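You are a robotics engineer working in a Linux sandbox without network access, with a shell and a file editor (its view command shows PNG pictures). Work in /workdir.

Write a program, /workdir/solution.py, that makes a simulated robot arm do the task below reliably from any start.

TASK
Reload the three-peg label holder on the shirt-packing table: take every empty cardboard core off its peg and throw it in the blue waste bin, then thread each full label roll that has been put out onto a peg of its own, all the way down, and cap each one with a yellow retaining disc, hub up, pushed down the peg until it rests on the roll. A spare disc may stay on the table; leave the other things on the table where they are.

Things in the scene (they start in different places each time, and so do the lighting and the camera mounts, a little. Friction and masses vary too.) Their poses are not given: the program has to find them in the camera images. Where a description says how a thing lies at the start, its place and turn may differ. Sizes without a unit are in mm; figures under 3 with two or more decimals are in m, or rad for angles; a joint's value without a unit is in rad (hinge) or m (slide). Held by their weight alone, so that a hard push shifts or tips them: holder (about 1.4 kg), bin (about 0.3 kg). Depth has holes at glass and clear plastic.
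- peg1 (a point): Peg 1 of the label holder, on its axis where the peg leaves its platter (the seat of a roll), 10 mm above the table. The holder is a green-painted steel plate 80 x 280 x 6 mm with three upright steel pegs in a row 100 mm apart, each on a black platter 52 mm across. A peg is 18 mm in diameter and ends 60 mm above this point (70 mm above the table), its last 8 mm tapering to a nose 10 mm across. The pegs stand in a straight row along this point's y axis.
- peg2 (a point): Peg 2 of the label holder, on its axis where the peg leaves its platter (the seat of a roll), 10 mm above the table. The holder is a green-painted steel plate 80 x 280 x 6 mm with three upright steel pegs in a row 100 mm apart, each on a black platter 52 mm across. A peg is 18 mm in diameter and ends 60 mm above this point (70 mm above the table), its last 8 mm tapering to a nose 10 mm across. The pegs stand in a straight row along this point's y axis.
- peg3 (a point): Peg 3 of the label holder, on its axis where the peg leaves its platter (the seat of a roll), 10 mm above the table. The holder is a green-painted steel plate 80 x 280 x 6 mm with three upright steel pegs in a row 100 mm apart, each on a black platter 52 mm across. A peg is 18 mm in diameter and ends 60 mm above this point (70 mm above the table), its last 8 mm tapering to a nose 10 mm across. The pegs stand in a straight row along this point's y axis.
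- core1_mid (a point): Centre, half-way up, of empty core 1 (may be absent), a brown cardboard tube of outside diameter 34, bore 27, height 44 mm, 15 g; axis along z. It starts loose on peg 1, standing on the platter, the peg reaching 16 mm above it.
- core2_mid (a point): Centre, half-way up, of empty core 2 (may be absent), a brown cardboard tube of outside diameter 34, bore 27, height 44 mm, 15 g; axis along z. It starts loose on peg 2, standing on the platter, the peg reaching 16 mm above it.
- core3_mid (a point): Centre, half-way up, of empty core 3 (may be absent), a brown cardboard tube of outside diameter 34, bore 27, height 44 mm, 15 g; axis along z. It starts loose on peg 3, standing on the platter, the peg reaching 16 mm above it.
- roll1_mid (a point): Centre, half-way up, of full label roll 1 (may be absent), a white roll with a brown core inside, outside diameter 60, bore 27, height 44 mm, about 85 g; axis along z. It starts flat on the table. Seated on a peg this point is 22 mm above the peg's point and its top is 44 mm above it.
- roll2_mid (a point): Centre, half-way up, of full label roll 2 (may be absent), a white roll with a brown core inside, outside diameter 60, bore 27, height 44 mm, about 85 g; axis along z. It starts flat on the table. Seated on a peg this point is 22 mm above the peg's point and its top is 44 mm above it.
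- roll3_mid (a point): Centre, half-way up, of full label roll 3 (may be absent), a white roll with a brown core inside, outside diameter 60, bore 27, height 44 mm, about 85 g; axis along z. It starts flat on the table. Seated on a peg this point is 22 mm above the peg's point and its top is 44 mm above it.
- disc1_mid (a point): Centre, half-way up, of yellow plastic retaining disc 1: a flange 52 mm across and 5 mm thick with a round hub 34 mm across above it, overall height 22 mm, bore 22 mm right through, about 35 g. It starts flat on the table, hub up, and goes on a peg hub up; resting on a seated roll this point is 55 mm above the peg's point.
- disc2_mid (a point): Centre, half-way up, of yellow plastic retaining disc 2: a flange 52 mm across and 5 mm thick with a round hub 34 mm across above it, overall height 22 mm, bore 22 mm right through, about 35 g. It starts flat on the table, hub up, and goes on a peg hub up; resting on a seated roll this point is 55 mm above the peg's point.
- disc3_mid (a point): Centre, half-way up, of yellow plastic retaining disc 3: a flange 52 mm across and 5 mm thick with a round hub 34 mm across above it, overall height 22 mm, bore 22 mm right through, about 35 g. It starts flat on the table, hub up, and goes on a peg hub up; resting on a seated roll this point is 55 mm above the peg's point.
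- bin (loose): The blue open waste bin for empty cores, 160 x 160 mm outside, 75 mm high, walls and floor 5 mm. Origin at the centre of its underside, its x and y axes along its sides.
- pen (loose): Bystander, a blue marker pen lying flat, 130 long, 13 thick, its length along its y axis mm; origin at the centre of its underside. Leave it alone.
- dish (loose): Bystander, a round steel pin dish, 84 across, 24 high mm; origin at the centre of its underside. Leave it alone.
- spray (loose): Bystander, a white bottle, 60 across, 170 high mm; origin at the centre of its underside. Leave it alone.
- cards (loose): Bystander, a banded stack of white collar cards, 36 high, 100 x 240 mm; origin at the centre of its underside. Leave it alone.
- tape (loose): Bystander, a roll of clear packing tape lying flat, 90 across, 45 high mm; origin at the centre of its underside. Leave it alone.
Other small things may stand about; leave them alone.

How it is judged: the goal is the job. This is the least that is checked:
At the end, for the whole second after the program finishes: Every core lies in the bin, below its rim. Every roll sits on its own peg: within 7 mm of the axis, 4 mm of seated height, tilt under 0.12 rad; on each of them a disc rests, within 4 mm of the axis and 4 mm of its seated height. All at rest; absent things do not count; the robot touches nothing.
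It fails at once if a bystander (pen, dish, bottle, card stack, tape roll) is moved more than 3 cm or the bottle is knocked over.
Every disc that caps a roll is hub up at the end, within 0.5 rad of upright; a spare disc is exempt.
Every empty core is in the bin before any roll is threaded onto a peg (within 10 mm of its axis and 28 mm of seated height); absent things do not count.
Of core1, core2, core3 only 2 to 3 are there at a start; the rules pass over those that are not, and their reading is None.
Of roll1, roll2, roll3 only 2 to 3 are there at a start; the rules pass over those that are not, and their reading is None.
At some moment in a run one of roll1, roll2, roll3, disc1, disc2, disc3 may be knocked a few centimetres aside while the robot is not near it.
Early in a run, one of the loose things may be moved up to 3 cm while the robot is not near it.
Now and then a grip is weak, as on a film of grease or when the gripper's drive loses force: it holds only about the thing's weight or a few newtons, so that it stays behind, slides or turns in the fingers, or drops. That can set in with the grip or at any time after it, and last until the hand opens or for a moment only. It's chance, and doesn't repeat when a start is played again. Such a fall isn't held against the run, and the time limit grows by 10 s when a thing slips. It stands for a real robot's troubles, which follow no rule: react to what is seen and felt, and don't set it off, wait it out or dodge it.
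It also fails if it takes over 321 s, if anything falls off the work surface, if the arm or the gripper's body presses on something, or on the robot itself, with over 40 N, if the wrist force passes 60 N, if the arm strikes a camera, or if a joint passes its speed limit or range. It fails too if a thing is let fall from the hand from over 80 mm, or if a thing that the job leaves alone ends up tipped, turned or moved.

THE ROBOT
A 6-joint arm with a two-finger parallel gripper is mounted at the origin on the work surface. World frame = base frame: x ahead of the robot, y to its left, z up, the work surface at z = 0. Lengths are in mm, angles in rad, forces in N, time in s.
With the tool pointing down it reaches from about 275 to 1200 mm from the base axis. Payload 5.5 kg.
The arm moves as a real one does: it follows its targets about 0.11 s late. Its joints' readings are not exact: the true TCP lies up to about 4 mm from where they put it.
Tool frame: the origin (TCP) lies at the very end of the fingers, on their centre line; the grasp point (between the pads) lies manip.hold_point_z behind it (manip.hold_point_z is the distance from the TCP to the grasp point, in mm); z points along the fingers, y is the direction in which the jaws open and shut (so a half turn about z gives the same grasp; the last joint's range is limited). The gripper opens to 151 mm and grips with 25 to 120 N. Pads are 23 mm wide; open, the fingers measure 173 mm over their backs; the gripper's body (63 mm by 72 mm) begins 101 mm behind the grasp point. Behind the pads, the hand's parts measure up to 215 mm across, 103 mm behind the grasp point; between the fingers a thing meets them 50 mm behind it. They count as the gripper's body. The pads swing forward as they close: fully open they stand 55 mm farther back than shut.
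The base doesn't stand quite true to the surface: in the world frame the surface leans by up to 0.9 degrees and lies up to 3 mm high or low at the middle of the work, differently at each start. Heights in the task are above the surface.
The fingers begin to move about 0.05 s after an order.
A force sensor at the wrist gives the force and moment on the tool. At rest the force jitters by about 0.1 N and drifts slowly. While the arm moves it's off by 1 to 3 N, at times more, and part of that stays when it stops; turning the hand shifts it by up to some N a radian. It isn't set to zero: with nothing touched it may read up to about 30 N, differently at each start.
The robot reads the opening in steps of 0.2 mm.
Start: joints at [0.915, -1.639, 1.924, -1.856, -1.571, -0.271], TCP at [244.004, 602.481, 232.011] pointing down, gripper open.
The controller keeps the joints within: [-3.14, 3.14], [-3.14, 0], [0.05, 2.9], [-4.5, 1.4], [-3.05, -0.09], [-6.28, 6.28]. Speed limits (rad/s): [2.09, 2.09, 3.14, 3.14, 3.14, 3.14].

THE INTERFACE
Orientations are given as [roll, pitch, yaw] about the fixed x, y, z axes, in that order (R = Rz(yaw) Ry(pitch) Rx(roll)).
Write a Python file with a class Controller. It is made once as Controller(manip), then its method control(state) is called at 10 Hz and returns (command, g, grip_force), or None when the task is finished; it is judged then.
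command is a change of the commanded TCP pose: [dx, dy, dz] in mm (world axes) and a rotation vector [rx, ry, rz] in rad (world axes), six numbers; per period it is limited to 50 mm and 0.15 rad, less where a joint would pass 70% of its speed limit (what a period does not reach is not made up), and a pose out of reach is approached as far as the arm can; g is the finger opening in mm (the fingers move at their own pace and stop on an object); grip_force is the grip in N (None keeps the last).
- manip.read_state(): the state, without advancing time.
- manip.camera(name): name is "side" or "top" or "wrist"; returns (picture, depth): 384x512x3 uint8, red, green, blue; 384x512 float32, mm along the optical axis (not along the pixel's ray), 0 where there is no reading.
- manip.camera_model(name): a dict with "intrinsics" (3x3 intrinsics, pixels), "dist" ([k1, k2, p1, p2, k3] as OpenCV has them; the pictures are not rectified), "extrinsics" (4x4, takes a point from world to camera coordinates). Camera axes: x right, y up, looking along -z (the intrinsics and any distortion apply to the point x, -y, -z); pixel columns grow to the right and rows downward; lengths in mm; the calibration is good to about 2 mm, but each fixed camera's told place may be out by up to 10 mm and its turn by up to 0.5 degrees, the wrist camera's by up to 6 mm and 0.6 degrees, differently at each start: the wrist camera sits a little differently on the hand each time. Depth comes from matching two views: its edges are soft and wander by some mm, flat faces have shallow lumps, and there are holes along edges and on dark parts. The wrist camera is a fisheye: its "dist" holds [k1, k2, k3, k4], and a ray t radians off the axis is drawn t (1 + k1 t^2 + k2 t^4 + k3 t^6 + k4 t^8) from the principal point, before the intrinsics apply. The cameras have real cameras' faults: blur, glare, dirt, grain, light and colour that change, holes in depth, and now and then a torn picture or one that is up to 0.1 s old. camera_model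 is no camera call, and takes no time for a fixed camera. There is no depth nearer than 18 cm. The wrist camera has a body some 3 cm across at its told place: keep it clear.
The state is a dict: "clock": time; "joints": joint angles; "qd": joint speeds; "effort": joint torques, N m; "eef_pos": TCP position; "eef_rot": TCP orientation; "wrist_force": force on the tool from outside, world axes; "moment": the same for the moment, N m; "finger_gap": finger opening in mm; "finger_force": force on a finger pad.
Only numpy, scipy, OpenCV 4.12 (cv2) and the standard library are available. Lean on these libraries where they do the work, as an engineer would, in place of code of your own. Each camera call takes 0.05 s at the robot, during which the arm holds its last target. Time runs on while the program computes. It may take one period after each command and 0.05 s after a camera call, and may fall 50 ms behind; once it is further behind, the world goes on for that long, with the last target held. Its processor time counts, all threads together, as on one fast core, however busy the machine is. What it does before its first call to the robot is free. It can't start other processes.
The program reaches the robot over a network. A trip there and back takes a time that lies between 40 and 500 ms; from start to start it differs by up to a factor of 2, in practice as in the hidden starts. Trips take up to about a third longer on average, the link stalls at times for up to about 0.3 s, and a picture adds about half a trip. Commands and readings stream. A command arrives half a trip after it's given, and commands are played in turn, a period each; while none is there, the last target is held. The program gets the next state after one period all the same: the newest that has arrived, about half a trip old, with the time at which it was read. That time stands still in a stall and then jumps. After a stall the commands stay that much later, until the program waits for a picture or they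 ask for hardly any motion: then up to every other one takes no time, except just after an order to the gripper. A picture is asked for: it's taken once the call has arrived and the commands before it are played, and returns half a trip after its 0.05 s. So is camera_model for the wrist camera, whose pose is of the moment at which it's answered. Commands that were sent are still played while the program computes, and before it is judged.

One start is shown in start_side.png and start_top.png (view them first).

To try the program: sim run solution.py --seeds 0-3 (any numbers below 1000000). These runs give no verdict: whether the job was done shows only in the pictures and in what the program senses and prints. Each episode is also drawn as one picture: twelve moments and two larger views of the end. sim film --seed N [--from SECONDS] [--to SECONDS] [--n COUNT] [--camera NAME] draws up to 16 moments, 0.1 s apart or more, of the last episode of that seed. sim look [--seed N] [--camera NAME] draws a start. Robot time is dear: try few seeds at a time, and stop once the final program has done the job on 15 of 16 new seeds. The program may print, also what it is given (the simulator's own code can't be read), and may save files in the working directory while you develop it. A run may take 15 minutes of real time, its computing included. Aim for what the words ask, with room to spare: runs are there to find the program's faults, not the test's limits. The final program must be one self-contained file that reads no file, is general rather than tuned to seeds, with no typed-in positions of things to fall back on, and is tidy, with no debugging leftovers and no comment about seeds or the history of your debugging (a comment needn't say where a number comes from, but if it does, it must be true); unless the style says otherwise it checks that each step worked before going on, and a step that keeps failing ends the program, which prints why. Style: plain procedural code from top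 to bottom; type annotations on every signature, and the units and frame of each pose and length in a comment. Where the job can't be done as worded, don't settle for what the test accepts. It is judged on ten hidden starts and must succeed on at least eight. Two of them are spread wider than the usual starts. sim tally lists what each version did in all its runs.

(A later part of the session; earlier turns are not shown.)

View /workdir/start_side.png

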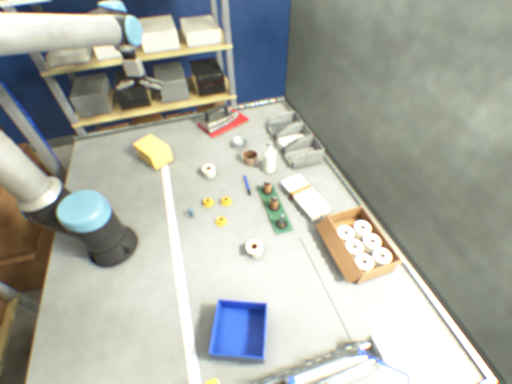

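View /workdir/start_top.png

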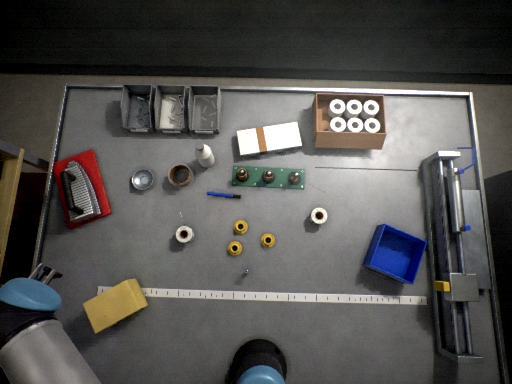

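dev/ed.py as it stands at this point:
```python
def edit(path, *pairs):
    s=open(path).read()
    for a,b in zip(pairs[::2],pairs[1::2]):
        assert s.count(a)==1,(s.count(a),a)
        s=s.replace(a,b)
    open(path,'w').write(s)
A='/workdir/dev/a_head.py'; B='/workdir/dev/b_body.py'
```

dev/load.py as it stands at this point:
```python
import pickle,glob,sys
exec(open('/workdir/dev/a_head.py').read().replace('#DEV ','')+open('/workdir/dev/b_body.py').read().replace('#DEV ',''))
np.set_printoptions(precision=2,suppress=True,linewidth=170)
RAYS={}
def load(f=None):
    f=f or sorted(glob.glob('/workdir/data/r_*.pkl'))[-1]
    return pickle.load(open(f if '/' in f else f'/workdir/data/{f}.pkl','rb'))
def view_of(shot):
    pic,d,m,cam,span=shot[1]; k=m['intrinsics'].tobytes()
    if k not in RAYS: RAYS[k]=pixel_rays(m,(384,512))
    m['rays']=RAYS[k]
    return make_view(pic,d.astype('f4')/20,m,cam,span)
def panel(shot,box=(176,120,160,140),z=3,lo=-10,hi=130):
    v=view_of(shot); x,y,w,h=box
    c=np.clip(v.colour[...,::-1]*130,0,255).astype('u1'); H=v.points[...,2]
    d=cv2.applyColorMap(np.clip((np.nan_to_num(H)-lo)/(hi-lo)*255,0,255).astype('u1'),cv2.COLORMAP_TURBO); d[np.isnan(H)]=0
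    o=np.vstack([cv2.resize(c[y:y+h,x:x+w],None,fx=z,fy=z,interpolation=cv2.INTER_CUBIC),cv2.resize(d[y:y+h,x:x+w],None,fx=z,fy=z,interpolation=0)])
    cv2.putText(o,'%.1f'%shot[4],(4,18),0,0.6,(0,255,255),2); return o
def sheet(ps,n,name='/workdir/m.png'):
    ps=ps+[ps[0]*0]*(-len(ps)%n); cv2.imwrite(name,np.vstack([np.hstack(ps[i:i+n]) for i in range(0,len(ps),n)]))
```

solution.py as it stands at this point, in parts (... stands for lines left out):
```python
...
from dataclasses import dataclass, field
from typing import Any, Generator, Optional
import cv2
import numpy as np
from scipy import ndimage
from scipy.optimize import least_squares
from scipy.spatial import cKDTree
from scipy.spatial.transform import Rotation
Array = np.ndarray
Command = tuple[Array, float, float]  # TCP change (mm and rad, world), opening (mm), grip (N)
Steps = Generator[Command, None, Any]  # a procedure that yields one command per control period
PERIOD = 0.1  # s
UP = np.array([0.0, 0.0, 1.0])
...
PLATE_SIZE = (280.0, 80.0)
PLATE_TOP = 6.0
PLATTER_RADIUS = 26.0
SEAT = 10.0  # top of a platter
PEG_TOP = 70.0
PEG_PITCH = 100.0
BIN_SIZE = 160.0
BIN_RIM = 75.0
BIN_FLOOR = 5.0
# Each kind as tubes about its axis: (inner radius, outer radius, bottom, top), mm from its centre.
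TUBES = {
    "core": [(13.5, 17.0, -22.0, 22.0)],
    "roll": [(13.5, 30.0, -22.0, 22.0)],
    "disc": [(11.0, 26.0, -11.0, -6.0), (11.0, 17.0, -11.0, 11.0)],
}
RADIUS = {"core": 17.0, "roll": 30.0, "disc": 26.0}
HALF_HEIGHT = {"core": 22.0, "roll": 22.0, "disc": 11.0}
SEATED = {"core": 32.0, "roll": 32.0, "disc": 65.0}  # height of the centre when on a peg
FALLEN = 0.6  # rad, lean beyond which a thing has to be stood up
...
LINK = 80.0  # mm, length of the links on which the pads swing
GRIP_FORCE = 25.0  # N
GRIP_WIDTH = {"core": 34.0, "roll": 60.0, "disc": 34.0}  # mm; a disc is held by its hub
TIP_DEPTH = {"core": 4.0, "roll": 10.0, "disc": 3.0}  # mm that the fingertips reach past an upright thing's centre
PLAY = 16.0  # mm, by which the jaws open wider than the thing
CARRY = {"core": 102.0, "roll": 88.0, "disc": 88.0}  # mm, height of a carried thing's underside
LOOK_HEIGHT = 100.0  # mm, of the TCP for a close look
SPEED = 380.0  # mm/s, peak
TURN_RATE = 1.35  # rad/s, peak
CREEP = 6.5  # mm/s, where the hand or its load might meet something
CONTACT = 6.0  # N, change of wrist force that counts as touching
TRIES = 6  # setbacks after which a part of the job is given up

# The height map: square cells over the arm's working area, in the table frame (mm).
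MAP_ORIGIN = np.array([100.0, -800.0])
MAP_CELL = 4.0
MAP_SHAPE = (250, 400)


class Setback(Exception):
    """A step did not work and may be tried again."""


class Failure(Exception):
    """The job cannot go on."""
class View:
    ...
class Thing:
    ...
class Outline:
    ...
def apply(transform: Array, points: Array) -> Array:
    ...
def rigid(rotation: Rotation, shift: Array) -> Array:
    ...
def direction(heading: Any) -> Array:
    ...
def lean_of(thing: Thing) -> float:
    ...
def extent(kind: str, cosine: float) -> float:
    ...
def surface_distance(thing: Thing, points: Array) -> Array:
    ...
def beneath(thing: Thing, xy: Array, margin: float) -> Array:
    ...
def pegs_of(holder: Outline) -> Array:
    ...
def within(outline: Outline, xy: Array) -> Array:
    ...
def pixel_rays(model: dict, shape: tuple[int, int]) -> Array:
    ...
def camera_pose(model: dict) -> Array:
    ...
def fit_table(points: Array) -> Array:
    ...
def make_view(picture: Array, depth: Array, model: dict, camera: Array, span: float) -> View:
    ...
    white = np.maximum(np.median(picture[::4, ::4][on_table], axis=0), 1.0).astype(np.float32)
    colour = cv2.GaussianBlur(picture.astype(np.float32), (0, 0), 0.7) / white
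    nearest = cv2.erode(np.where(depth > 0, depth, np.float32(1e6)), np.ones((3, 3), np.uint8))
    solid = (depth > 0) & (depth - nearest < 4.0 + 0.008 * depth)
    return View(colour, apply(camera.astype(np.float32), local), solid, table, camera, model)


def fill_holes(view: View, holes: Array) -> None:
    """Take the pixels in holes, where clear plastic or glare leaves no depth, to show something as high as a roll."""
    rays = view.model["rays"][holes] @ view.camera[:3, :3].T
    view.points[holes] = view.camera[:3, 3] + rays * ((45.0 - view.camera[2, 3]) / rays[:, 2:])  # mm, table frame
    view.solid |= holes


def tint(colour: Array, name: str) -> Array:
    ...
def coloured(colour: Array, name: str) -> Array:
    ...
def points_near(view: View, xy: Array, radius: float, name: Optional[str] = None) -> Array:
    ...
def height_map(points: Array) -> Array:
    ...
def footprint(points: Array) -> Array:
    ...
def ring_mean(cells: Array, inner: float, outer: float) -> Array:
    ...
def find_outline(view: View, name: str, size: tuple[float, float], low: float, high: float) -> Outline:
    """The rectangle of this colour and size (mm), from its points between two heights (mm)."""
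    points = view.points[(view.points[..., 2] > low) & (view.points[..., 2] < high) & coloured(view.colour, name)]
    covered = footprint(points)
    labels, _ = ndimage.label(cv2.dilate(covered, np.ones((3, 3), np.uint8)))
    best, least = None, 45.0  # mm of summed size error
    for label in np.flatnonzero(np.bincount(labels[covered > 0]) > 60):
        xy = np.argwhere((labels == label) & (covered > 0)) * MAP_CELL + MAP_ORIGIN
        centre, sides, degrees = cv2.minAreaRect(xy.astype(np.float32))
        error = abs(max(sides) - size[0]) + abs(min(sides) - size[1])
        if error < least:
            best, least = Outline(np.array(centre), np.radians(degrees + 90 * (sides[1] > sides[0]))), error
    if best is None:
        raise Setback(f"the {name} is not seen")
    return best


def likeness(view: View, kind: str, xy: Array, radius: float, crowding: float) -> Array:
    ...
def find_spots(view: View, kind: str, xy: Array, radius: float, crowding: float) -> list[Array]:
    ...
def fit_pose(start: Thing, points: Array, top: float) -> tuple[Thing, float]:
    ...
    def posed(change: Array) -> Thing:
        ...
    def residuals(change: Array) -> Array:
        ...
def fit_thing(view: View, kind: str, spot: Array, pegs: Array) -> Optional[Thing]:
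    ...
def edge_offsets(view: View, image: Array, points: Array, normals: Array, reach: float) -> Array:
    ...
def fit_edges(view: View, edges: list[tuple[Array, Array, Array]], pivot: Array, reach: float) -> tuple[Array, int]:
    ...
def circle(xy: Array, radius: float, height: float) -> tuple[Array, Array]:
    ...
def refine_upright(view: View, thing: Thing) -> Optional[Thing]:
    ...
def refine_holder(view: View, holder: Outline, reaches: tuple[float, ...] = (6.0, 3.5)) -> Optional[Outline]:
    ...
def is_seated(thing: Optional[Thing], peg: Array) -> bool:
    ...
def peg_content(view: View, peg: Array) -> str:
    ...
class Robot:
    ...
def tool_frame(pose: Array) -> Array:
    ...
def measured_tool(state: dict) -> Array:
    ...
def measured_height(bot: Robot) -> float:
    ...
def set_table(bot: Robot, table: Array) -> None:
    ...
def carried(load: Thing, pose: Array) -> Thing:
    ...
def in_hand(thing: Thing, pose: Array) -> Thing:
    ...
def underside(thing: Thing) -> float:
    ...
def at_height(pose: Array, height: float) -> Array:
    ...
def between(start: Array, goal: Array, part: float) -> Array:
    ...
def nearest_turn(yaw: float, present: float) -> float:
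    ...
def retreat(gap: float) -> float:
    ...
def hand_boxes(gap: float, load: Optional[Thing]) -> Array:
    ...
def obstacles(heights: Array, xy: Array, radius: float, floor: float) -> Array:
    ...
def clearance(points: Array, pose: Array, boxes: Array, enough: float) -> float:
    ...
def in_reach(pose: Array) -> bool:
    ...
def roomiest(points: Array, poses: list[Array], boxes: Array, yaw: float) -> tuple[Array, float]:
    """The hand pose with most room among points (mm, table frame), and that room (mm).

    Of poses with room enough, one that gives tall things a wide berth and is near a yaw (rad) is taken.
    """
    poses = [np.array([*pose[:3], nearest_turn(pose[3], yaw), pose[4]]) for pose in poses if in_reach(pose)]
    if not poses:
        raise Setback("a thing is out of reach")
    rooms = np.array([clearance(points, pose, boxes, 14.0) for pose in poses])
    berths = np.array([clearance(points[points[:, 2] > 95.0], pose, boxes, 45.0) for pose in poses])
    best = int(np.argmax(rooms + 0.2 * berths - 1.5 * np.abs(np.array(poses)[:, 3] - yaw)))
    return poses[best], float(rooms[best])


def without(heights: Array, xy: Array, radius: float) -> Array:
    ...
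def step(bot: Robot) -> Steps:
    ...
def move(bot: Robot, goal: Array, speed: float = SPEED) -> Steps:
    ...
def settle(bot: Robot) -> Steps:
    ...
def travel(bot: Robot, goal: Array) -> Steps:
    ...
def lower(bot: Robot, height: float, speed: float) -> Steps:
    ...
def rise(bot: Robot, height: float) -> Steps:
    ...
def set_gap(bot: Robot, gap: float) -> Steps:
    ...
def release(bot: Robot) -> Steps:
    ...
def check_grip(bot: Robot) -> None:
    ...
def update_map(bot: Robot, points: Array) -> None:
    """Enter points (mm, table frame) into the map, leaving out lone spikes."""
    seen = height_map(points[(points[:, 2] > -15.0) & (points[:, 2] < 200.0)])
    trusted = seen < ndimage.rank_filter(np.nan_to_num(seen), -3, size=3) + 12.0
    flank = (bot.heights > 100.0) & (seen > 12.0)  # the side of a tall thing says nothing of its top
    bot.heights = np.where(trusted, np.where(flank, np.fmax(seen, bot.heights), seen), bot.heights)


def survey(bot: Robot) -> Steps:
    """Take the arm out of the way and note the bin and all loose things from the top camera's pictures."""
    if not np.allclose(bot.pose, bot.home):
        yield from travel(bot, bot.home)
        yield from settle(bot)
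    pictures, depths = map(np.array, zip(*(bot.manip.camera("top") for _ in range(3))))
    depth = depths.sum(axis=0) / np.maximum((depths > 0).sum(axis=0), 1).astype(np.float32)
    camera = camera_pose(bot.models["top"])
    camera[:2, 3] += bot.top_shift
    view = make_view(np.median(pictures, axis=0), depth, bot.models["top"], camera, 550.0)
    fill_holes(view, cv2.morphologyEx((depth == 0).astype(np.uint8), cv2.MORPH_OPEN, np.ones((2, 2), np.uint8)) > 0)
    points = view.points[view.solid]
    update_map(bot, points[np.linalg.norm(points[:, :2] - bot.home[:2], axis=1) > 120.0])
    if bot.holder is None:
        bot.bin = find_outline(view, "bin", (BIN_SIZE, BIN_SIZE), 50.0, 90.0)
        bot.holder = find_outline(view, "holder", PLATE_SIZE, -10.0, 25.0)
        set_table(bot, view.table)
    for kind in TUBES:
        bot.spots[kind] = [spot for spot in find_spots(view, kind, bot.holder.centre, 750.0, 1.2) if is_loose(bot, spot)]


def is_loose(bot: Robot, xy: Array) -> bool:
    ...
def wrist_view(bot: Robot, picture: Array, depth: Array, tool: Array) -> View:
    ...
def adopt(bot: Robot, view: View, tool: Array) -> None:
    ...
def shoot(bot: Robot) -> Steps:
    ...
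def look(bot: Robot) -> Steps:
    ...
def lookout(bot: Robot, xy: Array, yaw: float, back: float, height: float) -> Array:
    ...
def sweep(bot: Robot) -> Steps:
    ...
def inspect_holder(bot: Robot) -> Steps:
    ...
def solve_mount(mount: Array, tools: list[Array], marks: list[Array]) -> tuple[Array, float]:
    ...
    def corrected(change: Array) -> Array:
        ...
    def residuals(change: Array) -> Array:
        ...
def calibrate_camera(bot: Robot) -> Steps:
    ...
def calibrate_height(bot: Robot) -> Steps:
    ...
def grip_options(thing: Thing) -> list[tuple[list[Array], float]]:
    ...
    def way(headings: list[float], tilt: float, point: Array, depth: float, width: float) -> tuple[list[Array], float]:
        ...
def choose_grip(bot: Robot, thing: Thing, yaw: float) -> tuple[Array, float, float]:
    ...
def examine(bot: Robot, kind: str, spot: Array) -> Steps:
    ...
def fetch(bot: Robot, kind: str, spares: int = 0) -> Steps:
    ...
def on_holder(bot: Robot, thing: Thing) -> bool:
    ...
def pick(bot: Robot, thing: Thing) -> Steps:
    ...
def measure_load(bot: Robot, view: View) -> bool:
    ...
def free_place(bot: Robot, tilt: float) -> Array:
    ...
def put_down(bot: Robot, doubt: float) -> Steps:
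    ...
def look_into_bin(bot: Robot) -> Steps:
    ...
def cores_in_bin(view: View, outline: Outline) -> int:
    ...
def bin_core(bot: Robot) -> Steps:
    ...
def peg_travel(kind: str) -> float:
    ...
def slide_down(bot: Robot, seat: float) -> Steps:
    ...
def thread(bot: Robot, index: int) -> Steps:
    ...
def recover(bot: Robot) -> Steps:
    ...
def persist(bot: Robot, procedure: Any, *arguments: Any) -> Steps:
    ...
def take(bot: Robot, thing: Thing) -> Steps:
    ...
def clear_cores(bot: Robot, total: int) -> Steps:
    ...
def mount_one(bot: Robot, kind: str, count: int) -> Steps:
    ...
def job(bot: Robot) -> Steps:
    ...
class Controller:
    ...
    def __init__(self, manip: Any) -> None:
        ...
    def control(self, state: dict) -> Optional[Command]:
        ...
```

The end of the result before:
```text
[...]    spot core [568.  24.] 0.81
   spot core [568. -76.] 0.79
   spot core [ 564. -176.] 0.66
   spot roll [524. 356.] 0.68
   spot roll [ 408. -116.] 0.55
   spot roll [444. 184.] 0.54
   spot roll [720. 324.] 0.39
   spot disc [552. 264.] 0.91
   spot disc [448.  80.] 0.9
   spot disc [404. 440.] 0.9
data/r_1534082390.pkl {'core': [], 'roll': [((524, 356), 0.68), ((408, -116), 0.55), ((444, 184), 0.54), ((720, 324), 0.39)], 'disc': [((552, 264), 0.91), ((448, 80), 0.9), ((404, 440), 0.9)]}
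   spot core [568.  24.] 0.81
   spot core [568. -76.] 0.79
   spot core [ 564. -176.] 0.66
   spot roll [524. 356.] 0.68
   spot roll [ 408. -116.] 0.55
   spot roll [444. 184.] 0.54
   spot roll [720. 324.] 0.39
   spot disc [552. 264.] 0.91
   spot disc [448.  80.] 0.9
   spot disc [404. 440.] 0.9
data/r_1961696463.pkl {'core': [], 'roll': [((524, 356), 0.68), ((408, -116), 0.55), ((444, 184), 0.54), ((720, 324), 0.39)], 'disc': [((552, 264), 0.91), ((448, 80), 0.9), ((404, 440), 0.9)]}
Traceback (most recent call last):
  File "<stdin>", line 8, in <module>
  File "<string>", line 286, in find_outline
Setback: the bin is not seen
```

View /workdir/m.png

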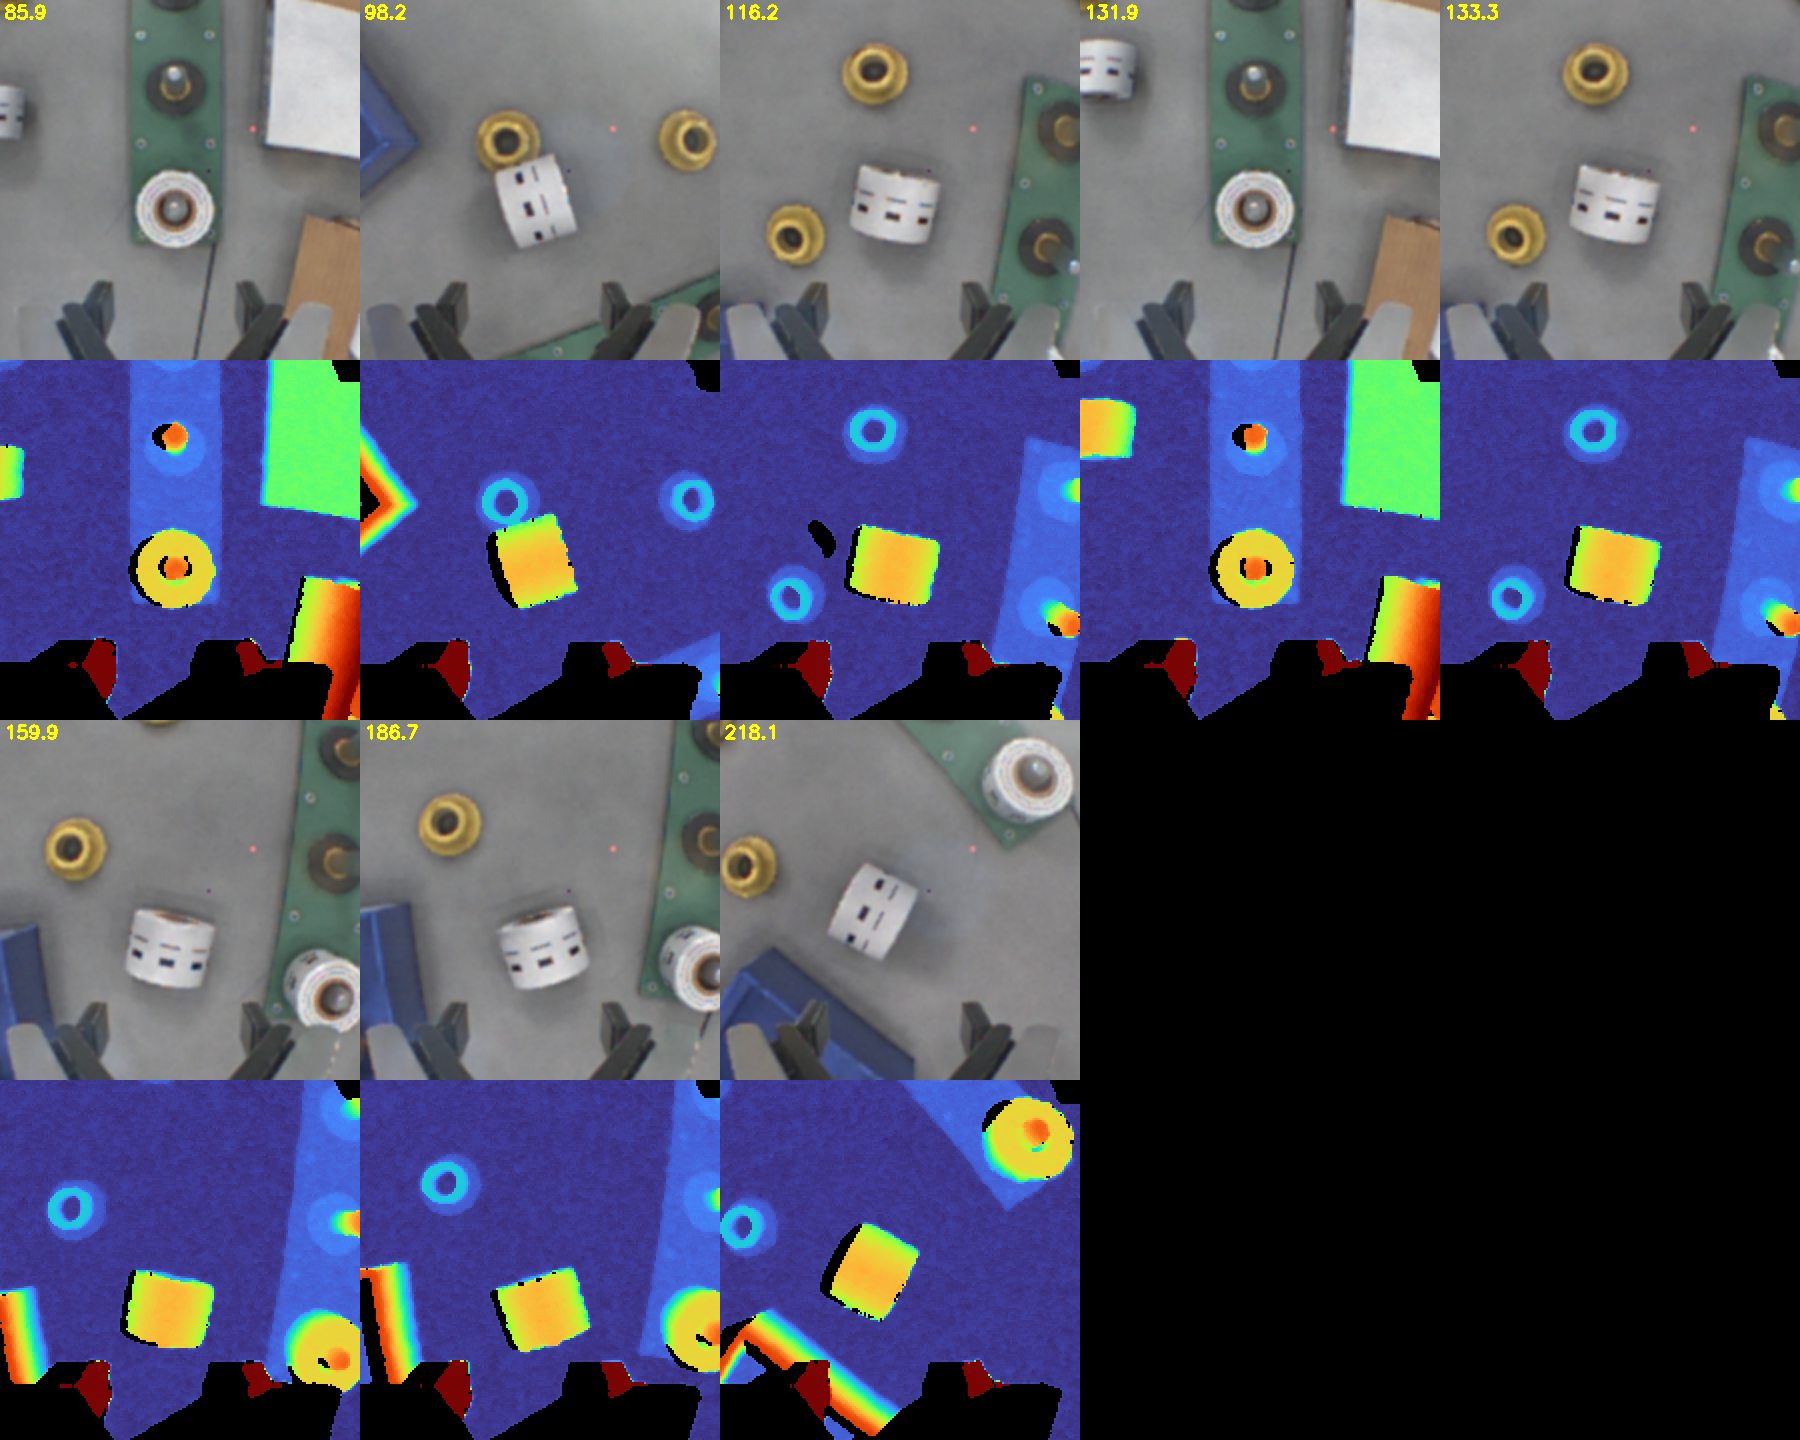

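```bash
cd /workdir/dev; python3 - <<'E'
from ed import *
s=open(A).read(); a=s.index('def fill_holes'); b=s.index('def tint(')
s=s[:a]+'''def unseen_points(view: View, holes: Array) -> Array:
    """Stand-in points (mm, table frame) for pixels without depth: they may be clear plastic as high as the tape."""
    rays = view.model["rays"][holes] @ view.camera[:3, :3].T
    return view.camera[:3, 3] + rays * ((TAPE_TOP - view.camera[2, 3]) / rays[:, 2:])


'''+s[b:]
open(A,'w').write(s)
edit(A,'BIN_FLOOR = 5.0\n','BIN_FLOOR = 5.0\nTAPE_TOP = 45.0\n',
'''    points = view.points[(view.points[..., 2] > low) & (view.points[..., 2] < high) & coloured(view.colour, name)]
    covered = footprint(points)
''','''    heights = view.points[..., 2]
    covered = footprint(view.points[view.solid & (heights > low) & (heights < high) & coloured(view.colour, name)])
''','''    best, least = None, 45.0  # mm of summed size error''','''    best, least = None, 60.0  # mm of summed size error''',
'''            best, least = Outline(np.array(centre), np.radians(degrees + 90 * (sides[1] > sides[0]))), error
''','''            best, least = Outline(np.array(centre), np.radians(degrees + 90 * (sides[1] > sides[0]))), error
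            #DEV print('   outline', name, np.array(centre), np.array(sides))
''')
edit(B,'''    fill_holes(view, cv2.morphologyEx((depth == 0).astype(np.uint8), cv2.MORPH_OPEN, np.ones((2, 2), np.uint8)) > 0)
''','','''    points = view.points[view.solid]
    update_map(bot, points[np.linalg.norm(points[:, :2] - bot.home''','''    points = np.vstack([view.points[view.solid], unseen_points(view, ndimage.binary_opening(depth == 0, np.ones((2, 2))))])
    update_map(bot, points[np.linalg.norm(points[:, :2] - bot.home''','(BIN_SIZE, BIN_SIZE), 50.0, 90.0)','(BIN_SIZE, BIN_SIZE), -10.0, 90.0)')
E
cd ..; python3 dev/build.py; python3 - <<'E' | grep -v spot
exec(open('dev/load.py').read())
import types
out=[]
for f in sorted(glob.glob('data/r_*.pkl')):
    S,L,H=load(f); s=S[0]
    if s[0]!='top': continue
    v=view_of(s); P=np.vstack([v.points[v.solid], unseen_points(v, ndimage.binary_opening(s[1][1] == 0, np.ones((2, 2))))])
    h=find_outline(v,'holder',PLATE_SIZE,-10,25); b=find_outline(v,'bin',(160,160),-10,90)
    bot=types.SimpleNamespace(heights=np.zeros(MAP_SHAPE),holder=h,bin=b,contents=[]); update_map(bot,P)
    print(f,{k:[(round(float(likeness(v,k,p,20,1.2)[tuple(((p-MAP_ORIGIN)/4).astype(int))]),2)) for p in find_spots(v,k,h.centre,750,1.2) if is_loose(bot,p)] for k in TUBES})
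    for s in S:
        if s[0]=='wrist' and s[2][1]<-350 and abs(s[2][2]-125)<2: find_outline(view_of(s),'bin',(160,160),62,85)
    out.append(cv2.resize(cv2.applyColorMap(np.clip((bot.heights[::-1,::-1]+10)/130*255,0,255).astype('u1'),cv2.COLORMAP_TURBO),None,fx=1.6,fy=1.6,interpolation=0))
sheet(out[2:11],3)
E
```

View /workdir/m.png

```text
   outline holder [524.56 -46.13] [ 84.02 283.92]
   outline bin [ 523.32 -434.76] [174.23 171.4 ]
data/r_1076445944.pkl {'core': [], 'roll': [0.72, 0.59], 'disc': [0.92, 0.91, 0.9]}
   outline bin [ 517.08 -431.88] [166.   161.77]
   outline bin [ 517.44 -431.92] [165.75 162.35]
   outline bin [ 516.62 -430.35] [163.09 163.09]
   outline bin [ 516.76 -430.68] [162.35 162.92]
   outline holder [568.23 -74.38] [284.03  84.26]
   outline bin [ 564.65 -410.52] [171.56 169.27]
data/r_1534082390.pkl {'core': [], 'roll': [0.68, 0.55, 0.54], 'disc': [0.91, 0.9, 0.9]}
   outline holder [568.23 -74.38] [284.03  84.26]
   outline bin [ 564.65 -410.52] [171.56 169.27]
data/r_1961696463.pkl {'core': [], 'roll': [0.68, 0.55, 0.54], 'disc': [0.91, 0.9, 0.9]}
   outline holder [ 672.55 -186.55] [282.01  87.27]
   outline bin [ 443.66 -443.68] [167.52 172.96]
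data/r_3000953561.pkl {'core': [], 'roll': [0.62, 0.6, 0.49], 'disc': [0.92, 0.92, 0.91]}
   outline bin [ 441.36 -444.75] [161.54 162.63]
   outline bin [ 441.25 -444.28] [162.35 163.95]
   outline bin [ 441.71 -444.4 ] [162.7  163.47]
   outline holder [685.09 -96.38] [ 83.12 281.79]
   outline bin [ 405.94 -315.17] [166.17 171.84]
data/r_3197769860.pkl {'core': [], 'roll': [0.61, 0.56], 'disc': [0.87, 0.82, 0.69]}
   outline bin [ 397.48 -320.3 ] [162.19 162.07]
   outline bin [ 397.98 -319.93] [161.96 161.37]
   outline bin [ 397.2 -319.6] [161.91 161.91]
   outline holder [600.52 -58.55] [285.1   85.87]
   outline bin [ 466. -362.] [171.56 169.3 ]
data/r_8479656807.pkl {'core': [], 'roll': [0.6, 0.56], 'disc': [0.91, 0.91, 0.91]}
   outline bin [ 462.82 -345.87] [163.4  162.22]
   outline bin [ 463.35 -346.37] [163.48 162.08]
   outline bin [ 463.53 -346.27] [163.36 163.1 ]
   outline bin [ 463.32 -345.82] [163.13 163.83]
   outline holder [ 604.81 -141.64] [284.29  87.97]
   outline bin [ 475.48 -397.7 ] [171.86 168.51]
data/r_9427424700.pkl {'core': [], 'roll': [0.61, 0.55, 0.54], 'disc': [0.91, 0.9, 0.89]}
   outline bin [ 461.41 -400.54] [163.4  162.87]
   outline bin [ 462.05 -400.52] [162.45 161.52]
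   outline bin [ 461.71 -400.96] [163.87 161.86]
   outline holder [606.54 -22.42] [278.08  81.32]
   outline bin [ 408.04 -431.09] [175.18 168.86]
data/r_9679121053.pkl {'core': [], 'roll': [0.63, 0.57], 'disc': [0.89, 0.88, 0.88]}
   outline bin [ 407.55 -431.52] [163.37 162.38]
   outline bin [ 408.52 -431.33] [164.55 162.77]
   outline bin [ 408.55 -432.41] [164.97 163.05]
   outline bin [ 409.63 -433.52] [165.69 163.62]
   outline holder [513.74 -21.98] [280.58  85.11]
   outline bin [ 470.69 -403.64] [172.58 167.72]
data/r_9936599308.pkl {'core': [], 'roll': [0.65, 0.62, 0.62], 'disc': [0.92, 0.92, 0.91]}
   outline bin [ 467.25 -398.81] [163.22 160.69]
   outline bin [ 467.4 -398.2] [164.05 161.22]
   outline bin [ 467.48 -399.64] [162.35 160.65]
   outline holder [689.05  24.96] [ 83.55 280.8 ]
   outline bin [ 351.93 -415.87] [172.79 168.08]
data/r_9969621709.pkl {'core': [], 'roll': [0.73, 0.62, 0.57], 'disc': [0.91, 0.9, 0.88]}
   outline bin [ 348.97 -408.95] [163.84 163.04]
   outline bin [ 348.5  -408.78] [163.01 163.16]
   outline bin [ 349.02 -408.3 ] [163.63 163.21]
   outline bin [ 348.64 -408.75] [164.83 162.09]
   outline bin [ 348.68 -409.62] [164.28 163.73]
   outline bin [ 348.64 -408.75] [163.73 163.18]
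   outline bin [ 348.83 -409.09] [165.38 162.63]
   outline bin [ 348.75 -409.04] [163.2 163.2]
```

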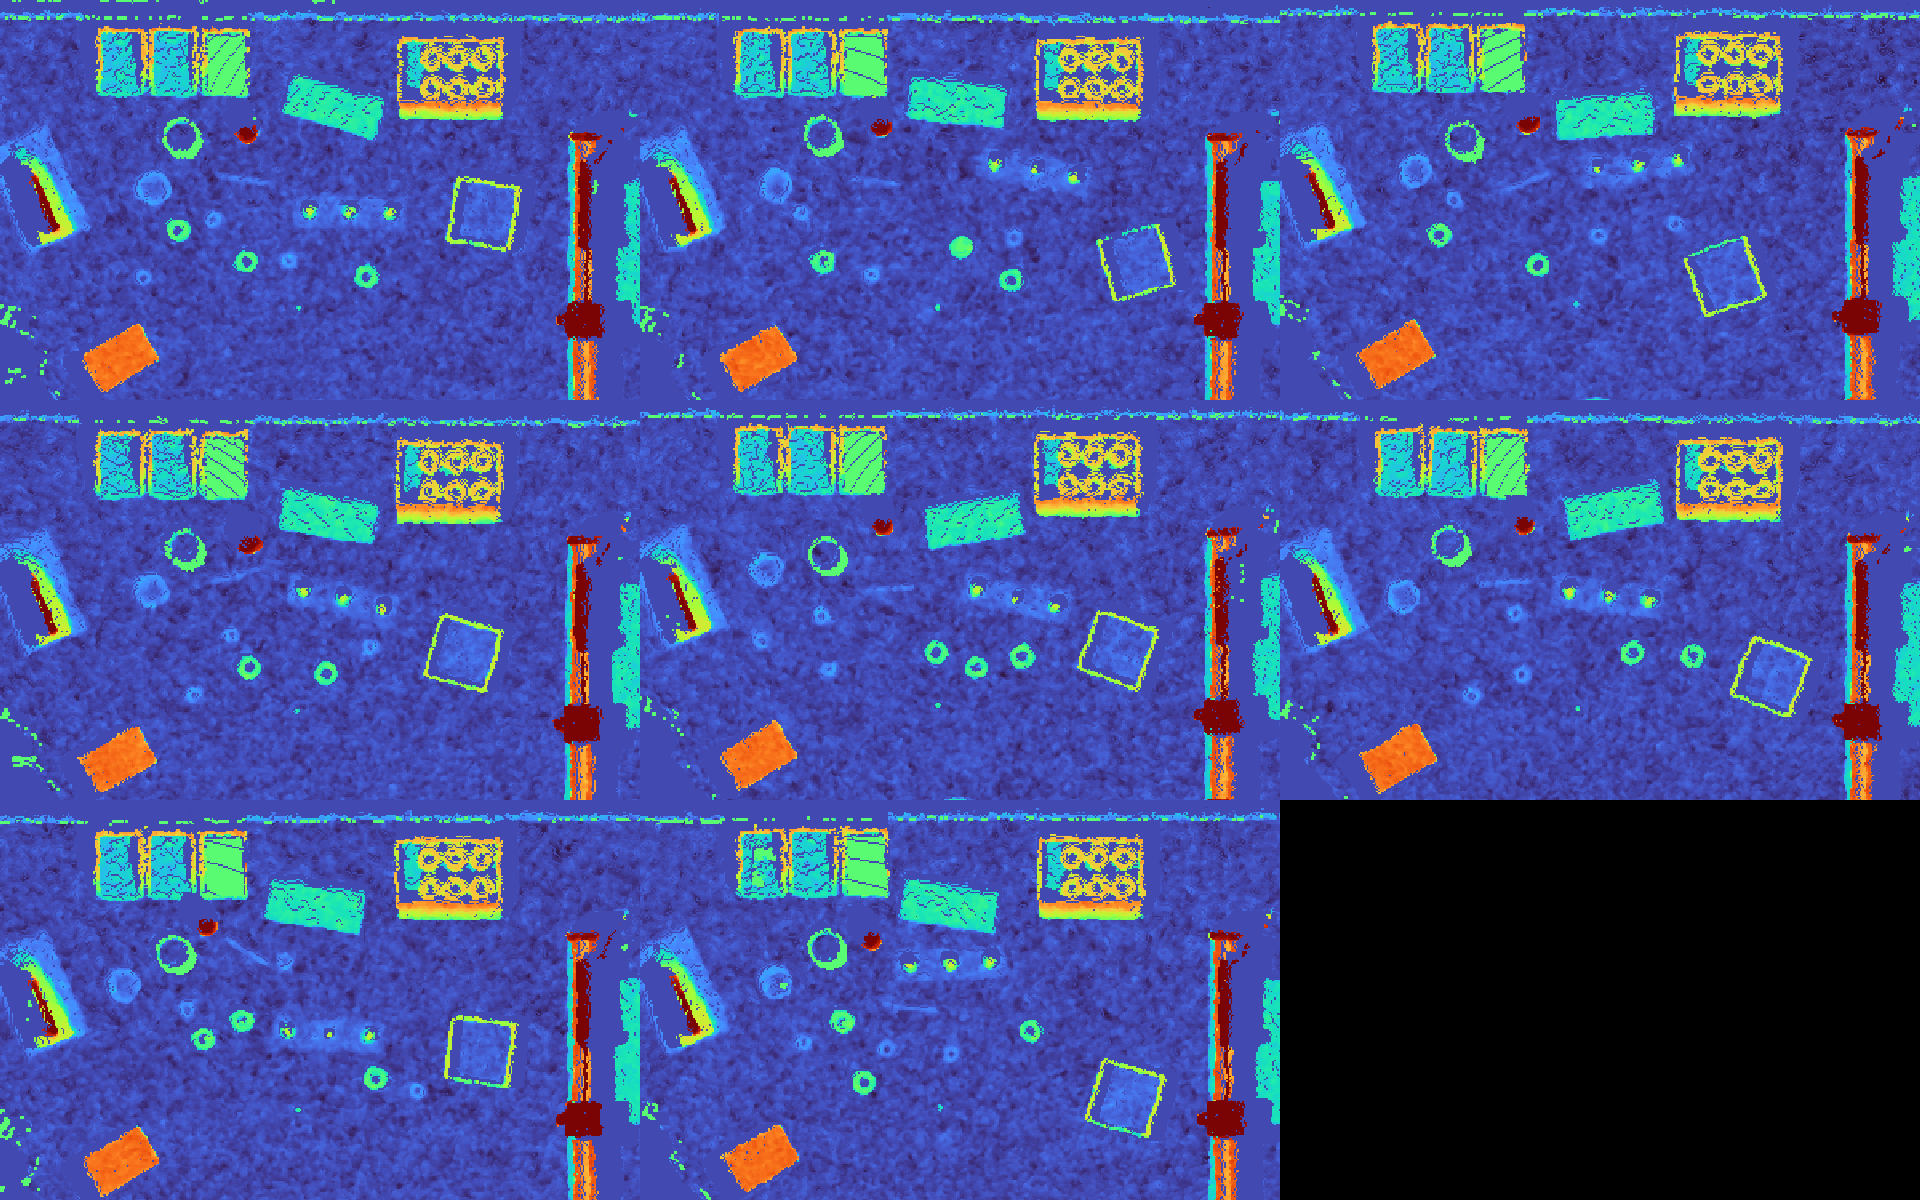

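```bash
cd /workdir/dev; python3 - <<'E'
from ed import *
edit(B,'''    flank = (bot.heights > 100.0) & (seen > 12.0)  # the side of a tall thing says nothing of its top
    bot.heights = np.where(trusted, np.where(flank, np.fmax(seen, bot.heights), seen), bot.heights)
''','''    flank = (bot.heights > TALL) & (seen > 12.0)  # the side of a tall thing says nothing of its top
    heights = np.where(trusted, np.where(flank, np.fmax(seen, bot.heights), seen), bot.heights)
    tall = np.where(trusted & (seen > TALL), seen, 0.0)
    bot.heights = np.maximum(heights, ndimage.maximum_filter(tall, 5))  # steep sides give little depth
''','points[points[:, 2] > 95.0]','points[points[:, 2] > TALL]')
edit(A,'MAP_SHAPE = (250, 400)\n','MAP_SHAPE = (250, 400)\nTALL = 120.0  # mm; what is higher, like the bottle, gets extra room\n')
E
cd ..; rm data/r_*.pkl; mkdir -p data/old; mv data/r_*.txt data/old; python3 dev/build.py; sim run dev/devsol.py --seeds 11-14; grep -hE 'pegshift|slide|mount|touch|RESYNC|area' data/r_*.txt; grep -h -E ' (pick|thread|bin) ' data/r_*.txt | grep -v outline| grep -v Outline | awk '{print $2,$NF}' | sort -k2 -n | head -12
```

```text
seed 11: ran (6.11 s)
  peaks (forces smoothed over 0.04 s; joint_speed as a share of its limit): {'wrist_N': 0.24, 'joint_speed': 0.0}
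  printed:
    0 s: the bin is not seen
    2 s: the bin is not seen
    2 s: the bin is not seen
    3 s: the bin is not seen
    3 s: the bin is not seen
    4 s: the bin is not seen
    stopped after 4 s: survey keeps failing: the bin is not seen
    /workdir/data/r_3424417218
seed 12: ran (182.47 s, 0.93 s of it while the program computed)
  peaks (forces smoothed over 0.04 s; joint_speed as a share of its limit): {'wrist_N': 19.48, 'joint_speed': 0.41}
  printed:
    160 s: the grip on the disc is weak
    done after 181 s: 3 rolls threaded and capped
    /workdir/data/r_4199730340
seed 13: ran (144.56 s, 0.87 s of it while the program computed)
  peaks (forces smoothed over 0.04 s; joint_speed as a share of its limit): {'wrist_N': 16.57, 'joint_speed': 0.41}
  printed:
    done after 143 s: 2 rolls threaded and capped
    /workdir/data/r_4016953670
seed 14: ran (158.66 s, 0.92 s of it while the program computed)
  peaks (forces smoothed over 0.04 s; joint_speed as a share of its limit): {'wrist_N': 16.2, 'joint_speed': 0.41}
  printed:
    done after 157 s: 2 rolls threaded and capped
    /workdir/data/r_4072641180
seed 11 drawn, picture: /workdir/pics/film_22_11.png
seed 12 drawn, picture: /workdir/pics/film_22_12.png
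seed 13 drawn, picture: /workdir/pics/film_22_13.png
seed 14 drawn, picture: /workdir/pics/film_22_14.png
4 run
   mount [ 0.91 -2.53  3.05 -2.57  2.41] 0.4801982041831252 0.18910952664263397
   touch [-2.16  1.51  6.73] -4.845368247047077
   area 4176.0
   pegshift [-0.03 -0.16]
   slide [-3.14  1.8  10.13] 0.07
   pegshift [0.07 0.5 ]
   slide [-2.58  1.2   7.72] 0.39
   pegshift [ 0.12 -0.04]
   slide [-1.78  1.17  6.26] 0.16
   pegshift [-0.03  0.14]
   slide [-2.57  0.82  6.8 ] 0.41
   mount [ 3.58 -2.3  -2.5  -0.95  0.76] 0.496628173027716 0.16319190584681775
   touch [-3.19  2.28  7.9 ] -0.925170619069732
   area 6096.0
   pegshift [ 0.11 -0.15]
   slide [-1.78  1.35  6.62] 0.16
   pegshift [ 0.13 -0.17]
   slide [-3.47  1.16  9.64] 0.35
   pegshift [-0.13  0.1 ]
   slide [-2.97  1.66 10.61] 0.41
   pegshift [0.41 0.27]
   slide [-2.02  0.58  7.61] 0.26
   mount [-1.49 -0.72 -2.65  1.19  0.17] 0.2900188906473318 0.12126042271483554
   touch [-3.27  1.94  8.44] -3.499787010120329
   area 4304.0
   pegshift [ 0.06 -0.37]
   slide [-3.04  1.22  8.5 ] 0.21
   pegshift [0.15 0.01]
   slide [-2.25  1.01  6.85] 0.2
   pegshift [0.32 0.44]
   slide [-3.65  0.81  8.96] 0.32
   pegshift [0.4 1.2]
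   slide [-3.16  1.67  9.86] 0.41
   pegshift [0.08 0.81]
   slide [-2.4   0.81  7.51] 0.28
   pegshift [0.36 0.84]
   slide [-4.35  0.64 10.08] 0.19
after seen
s: seen
s: seen
s: seen
s: seen
s: seen
s: seen
bin 4.3822557921828915
bin 5.104612146394008
bin 5.365323566645148
bin 5.873036048345569
bin 13.976451713286332
```

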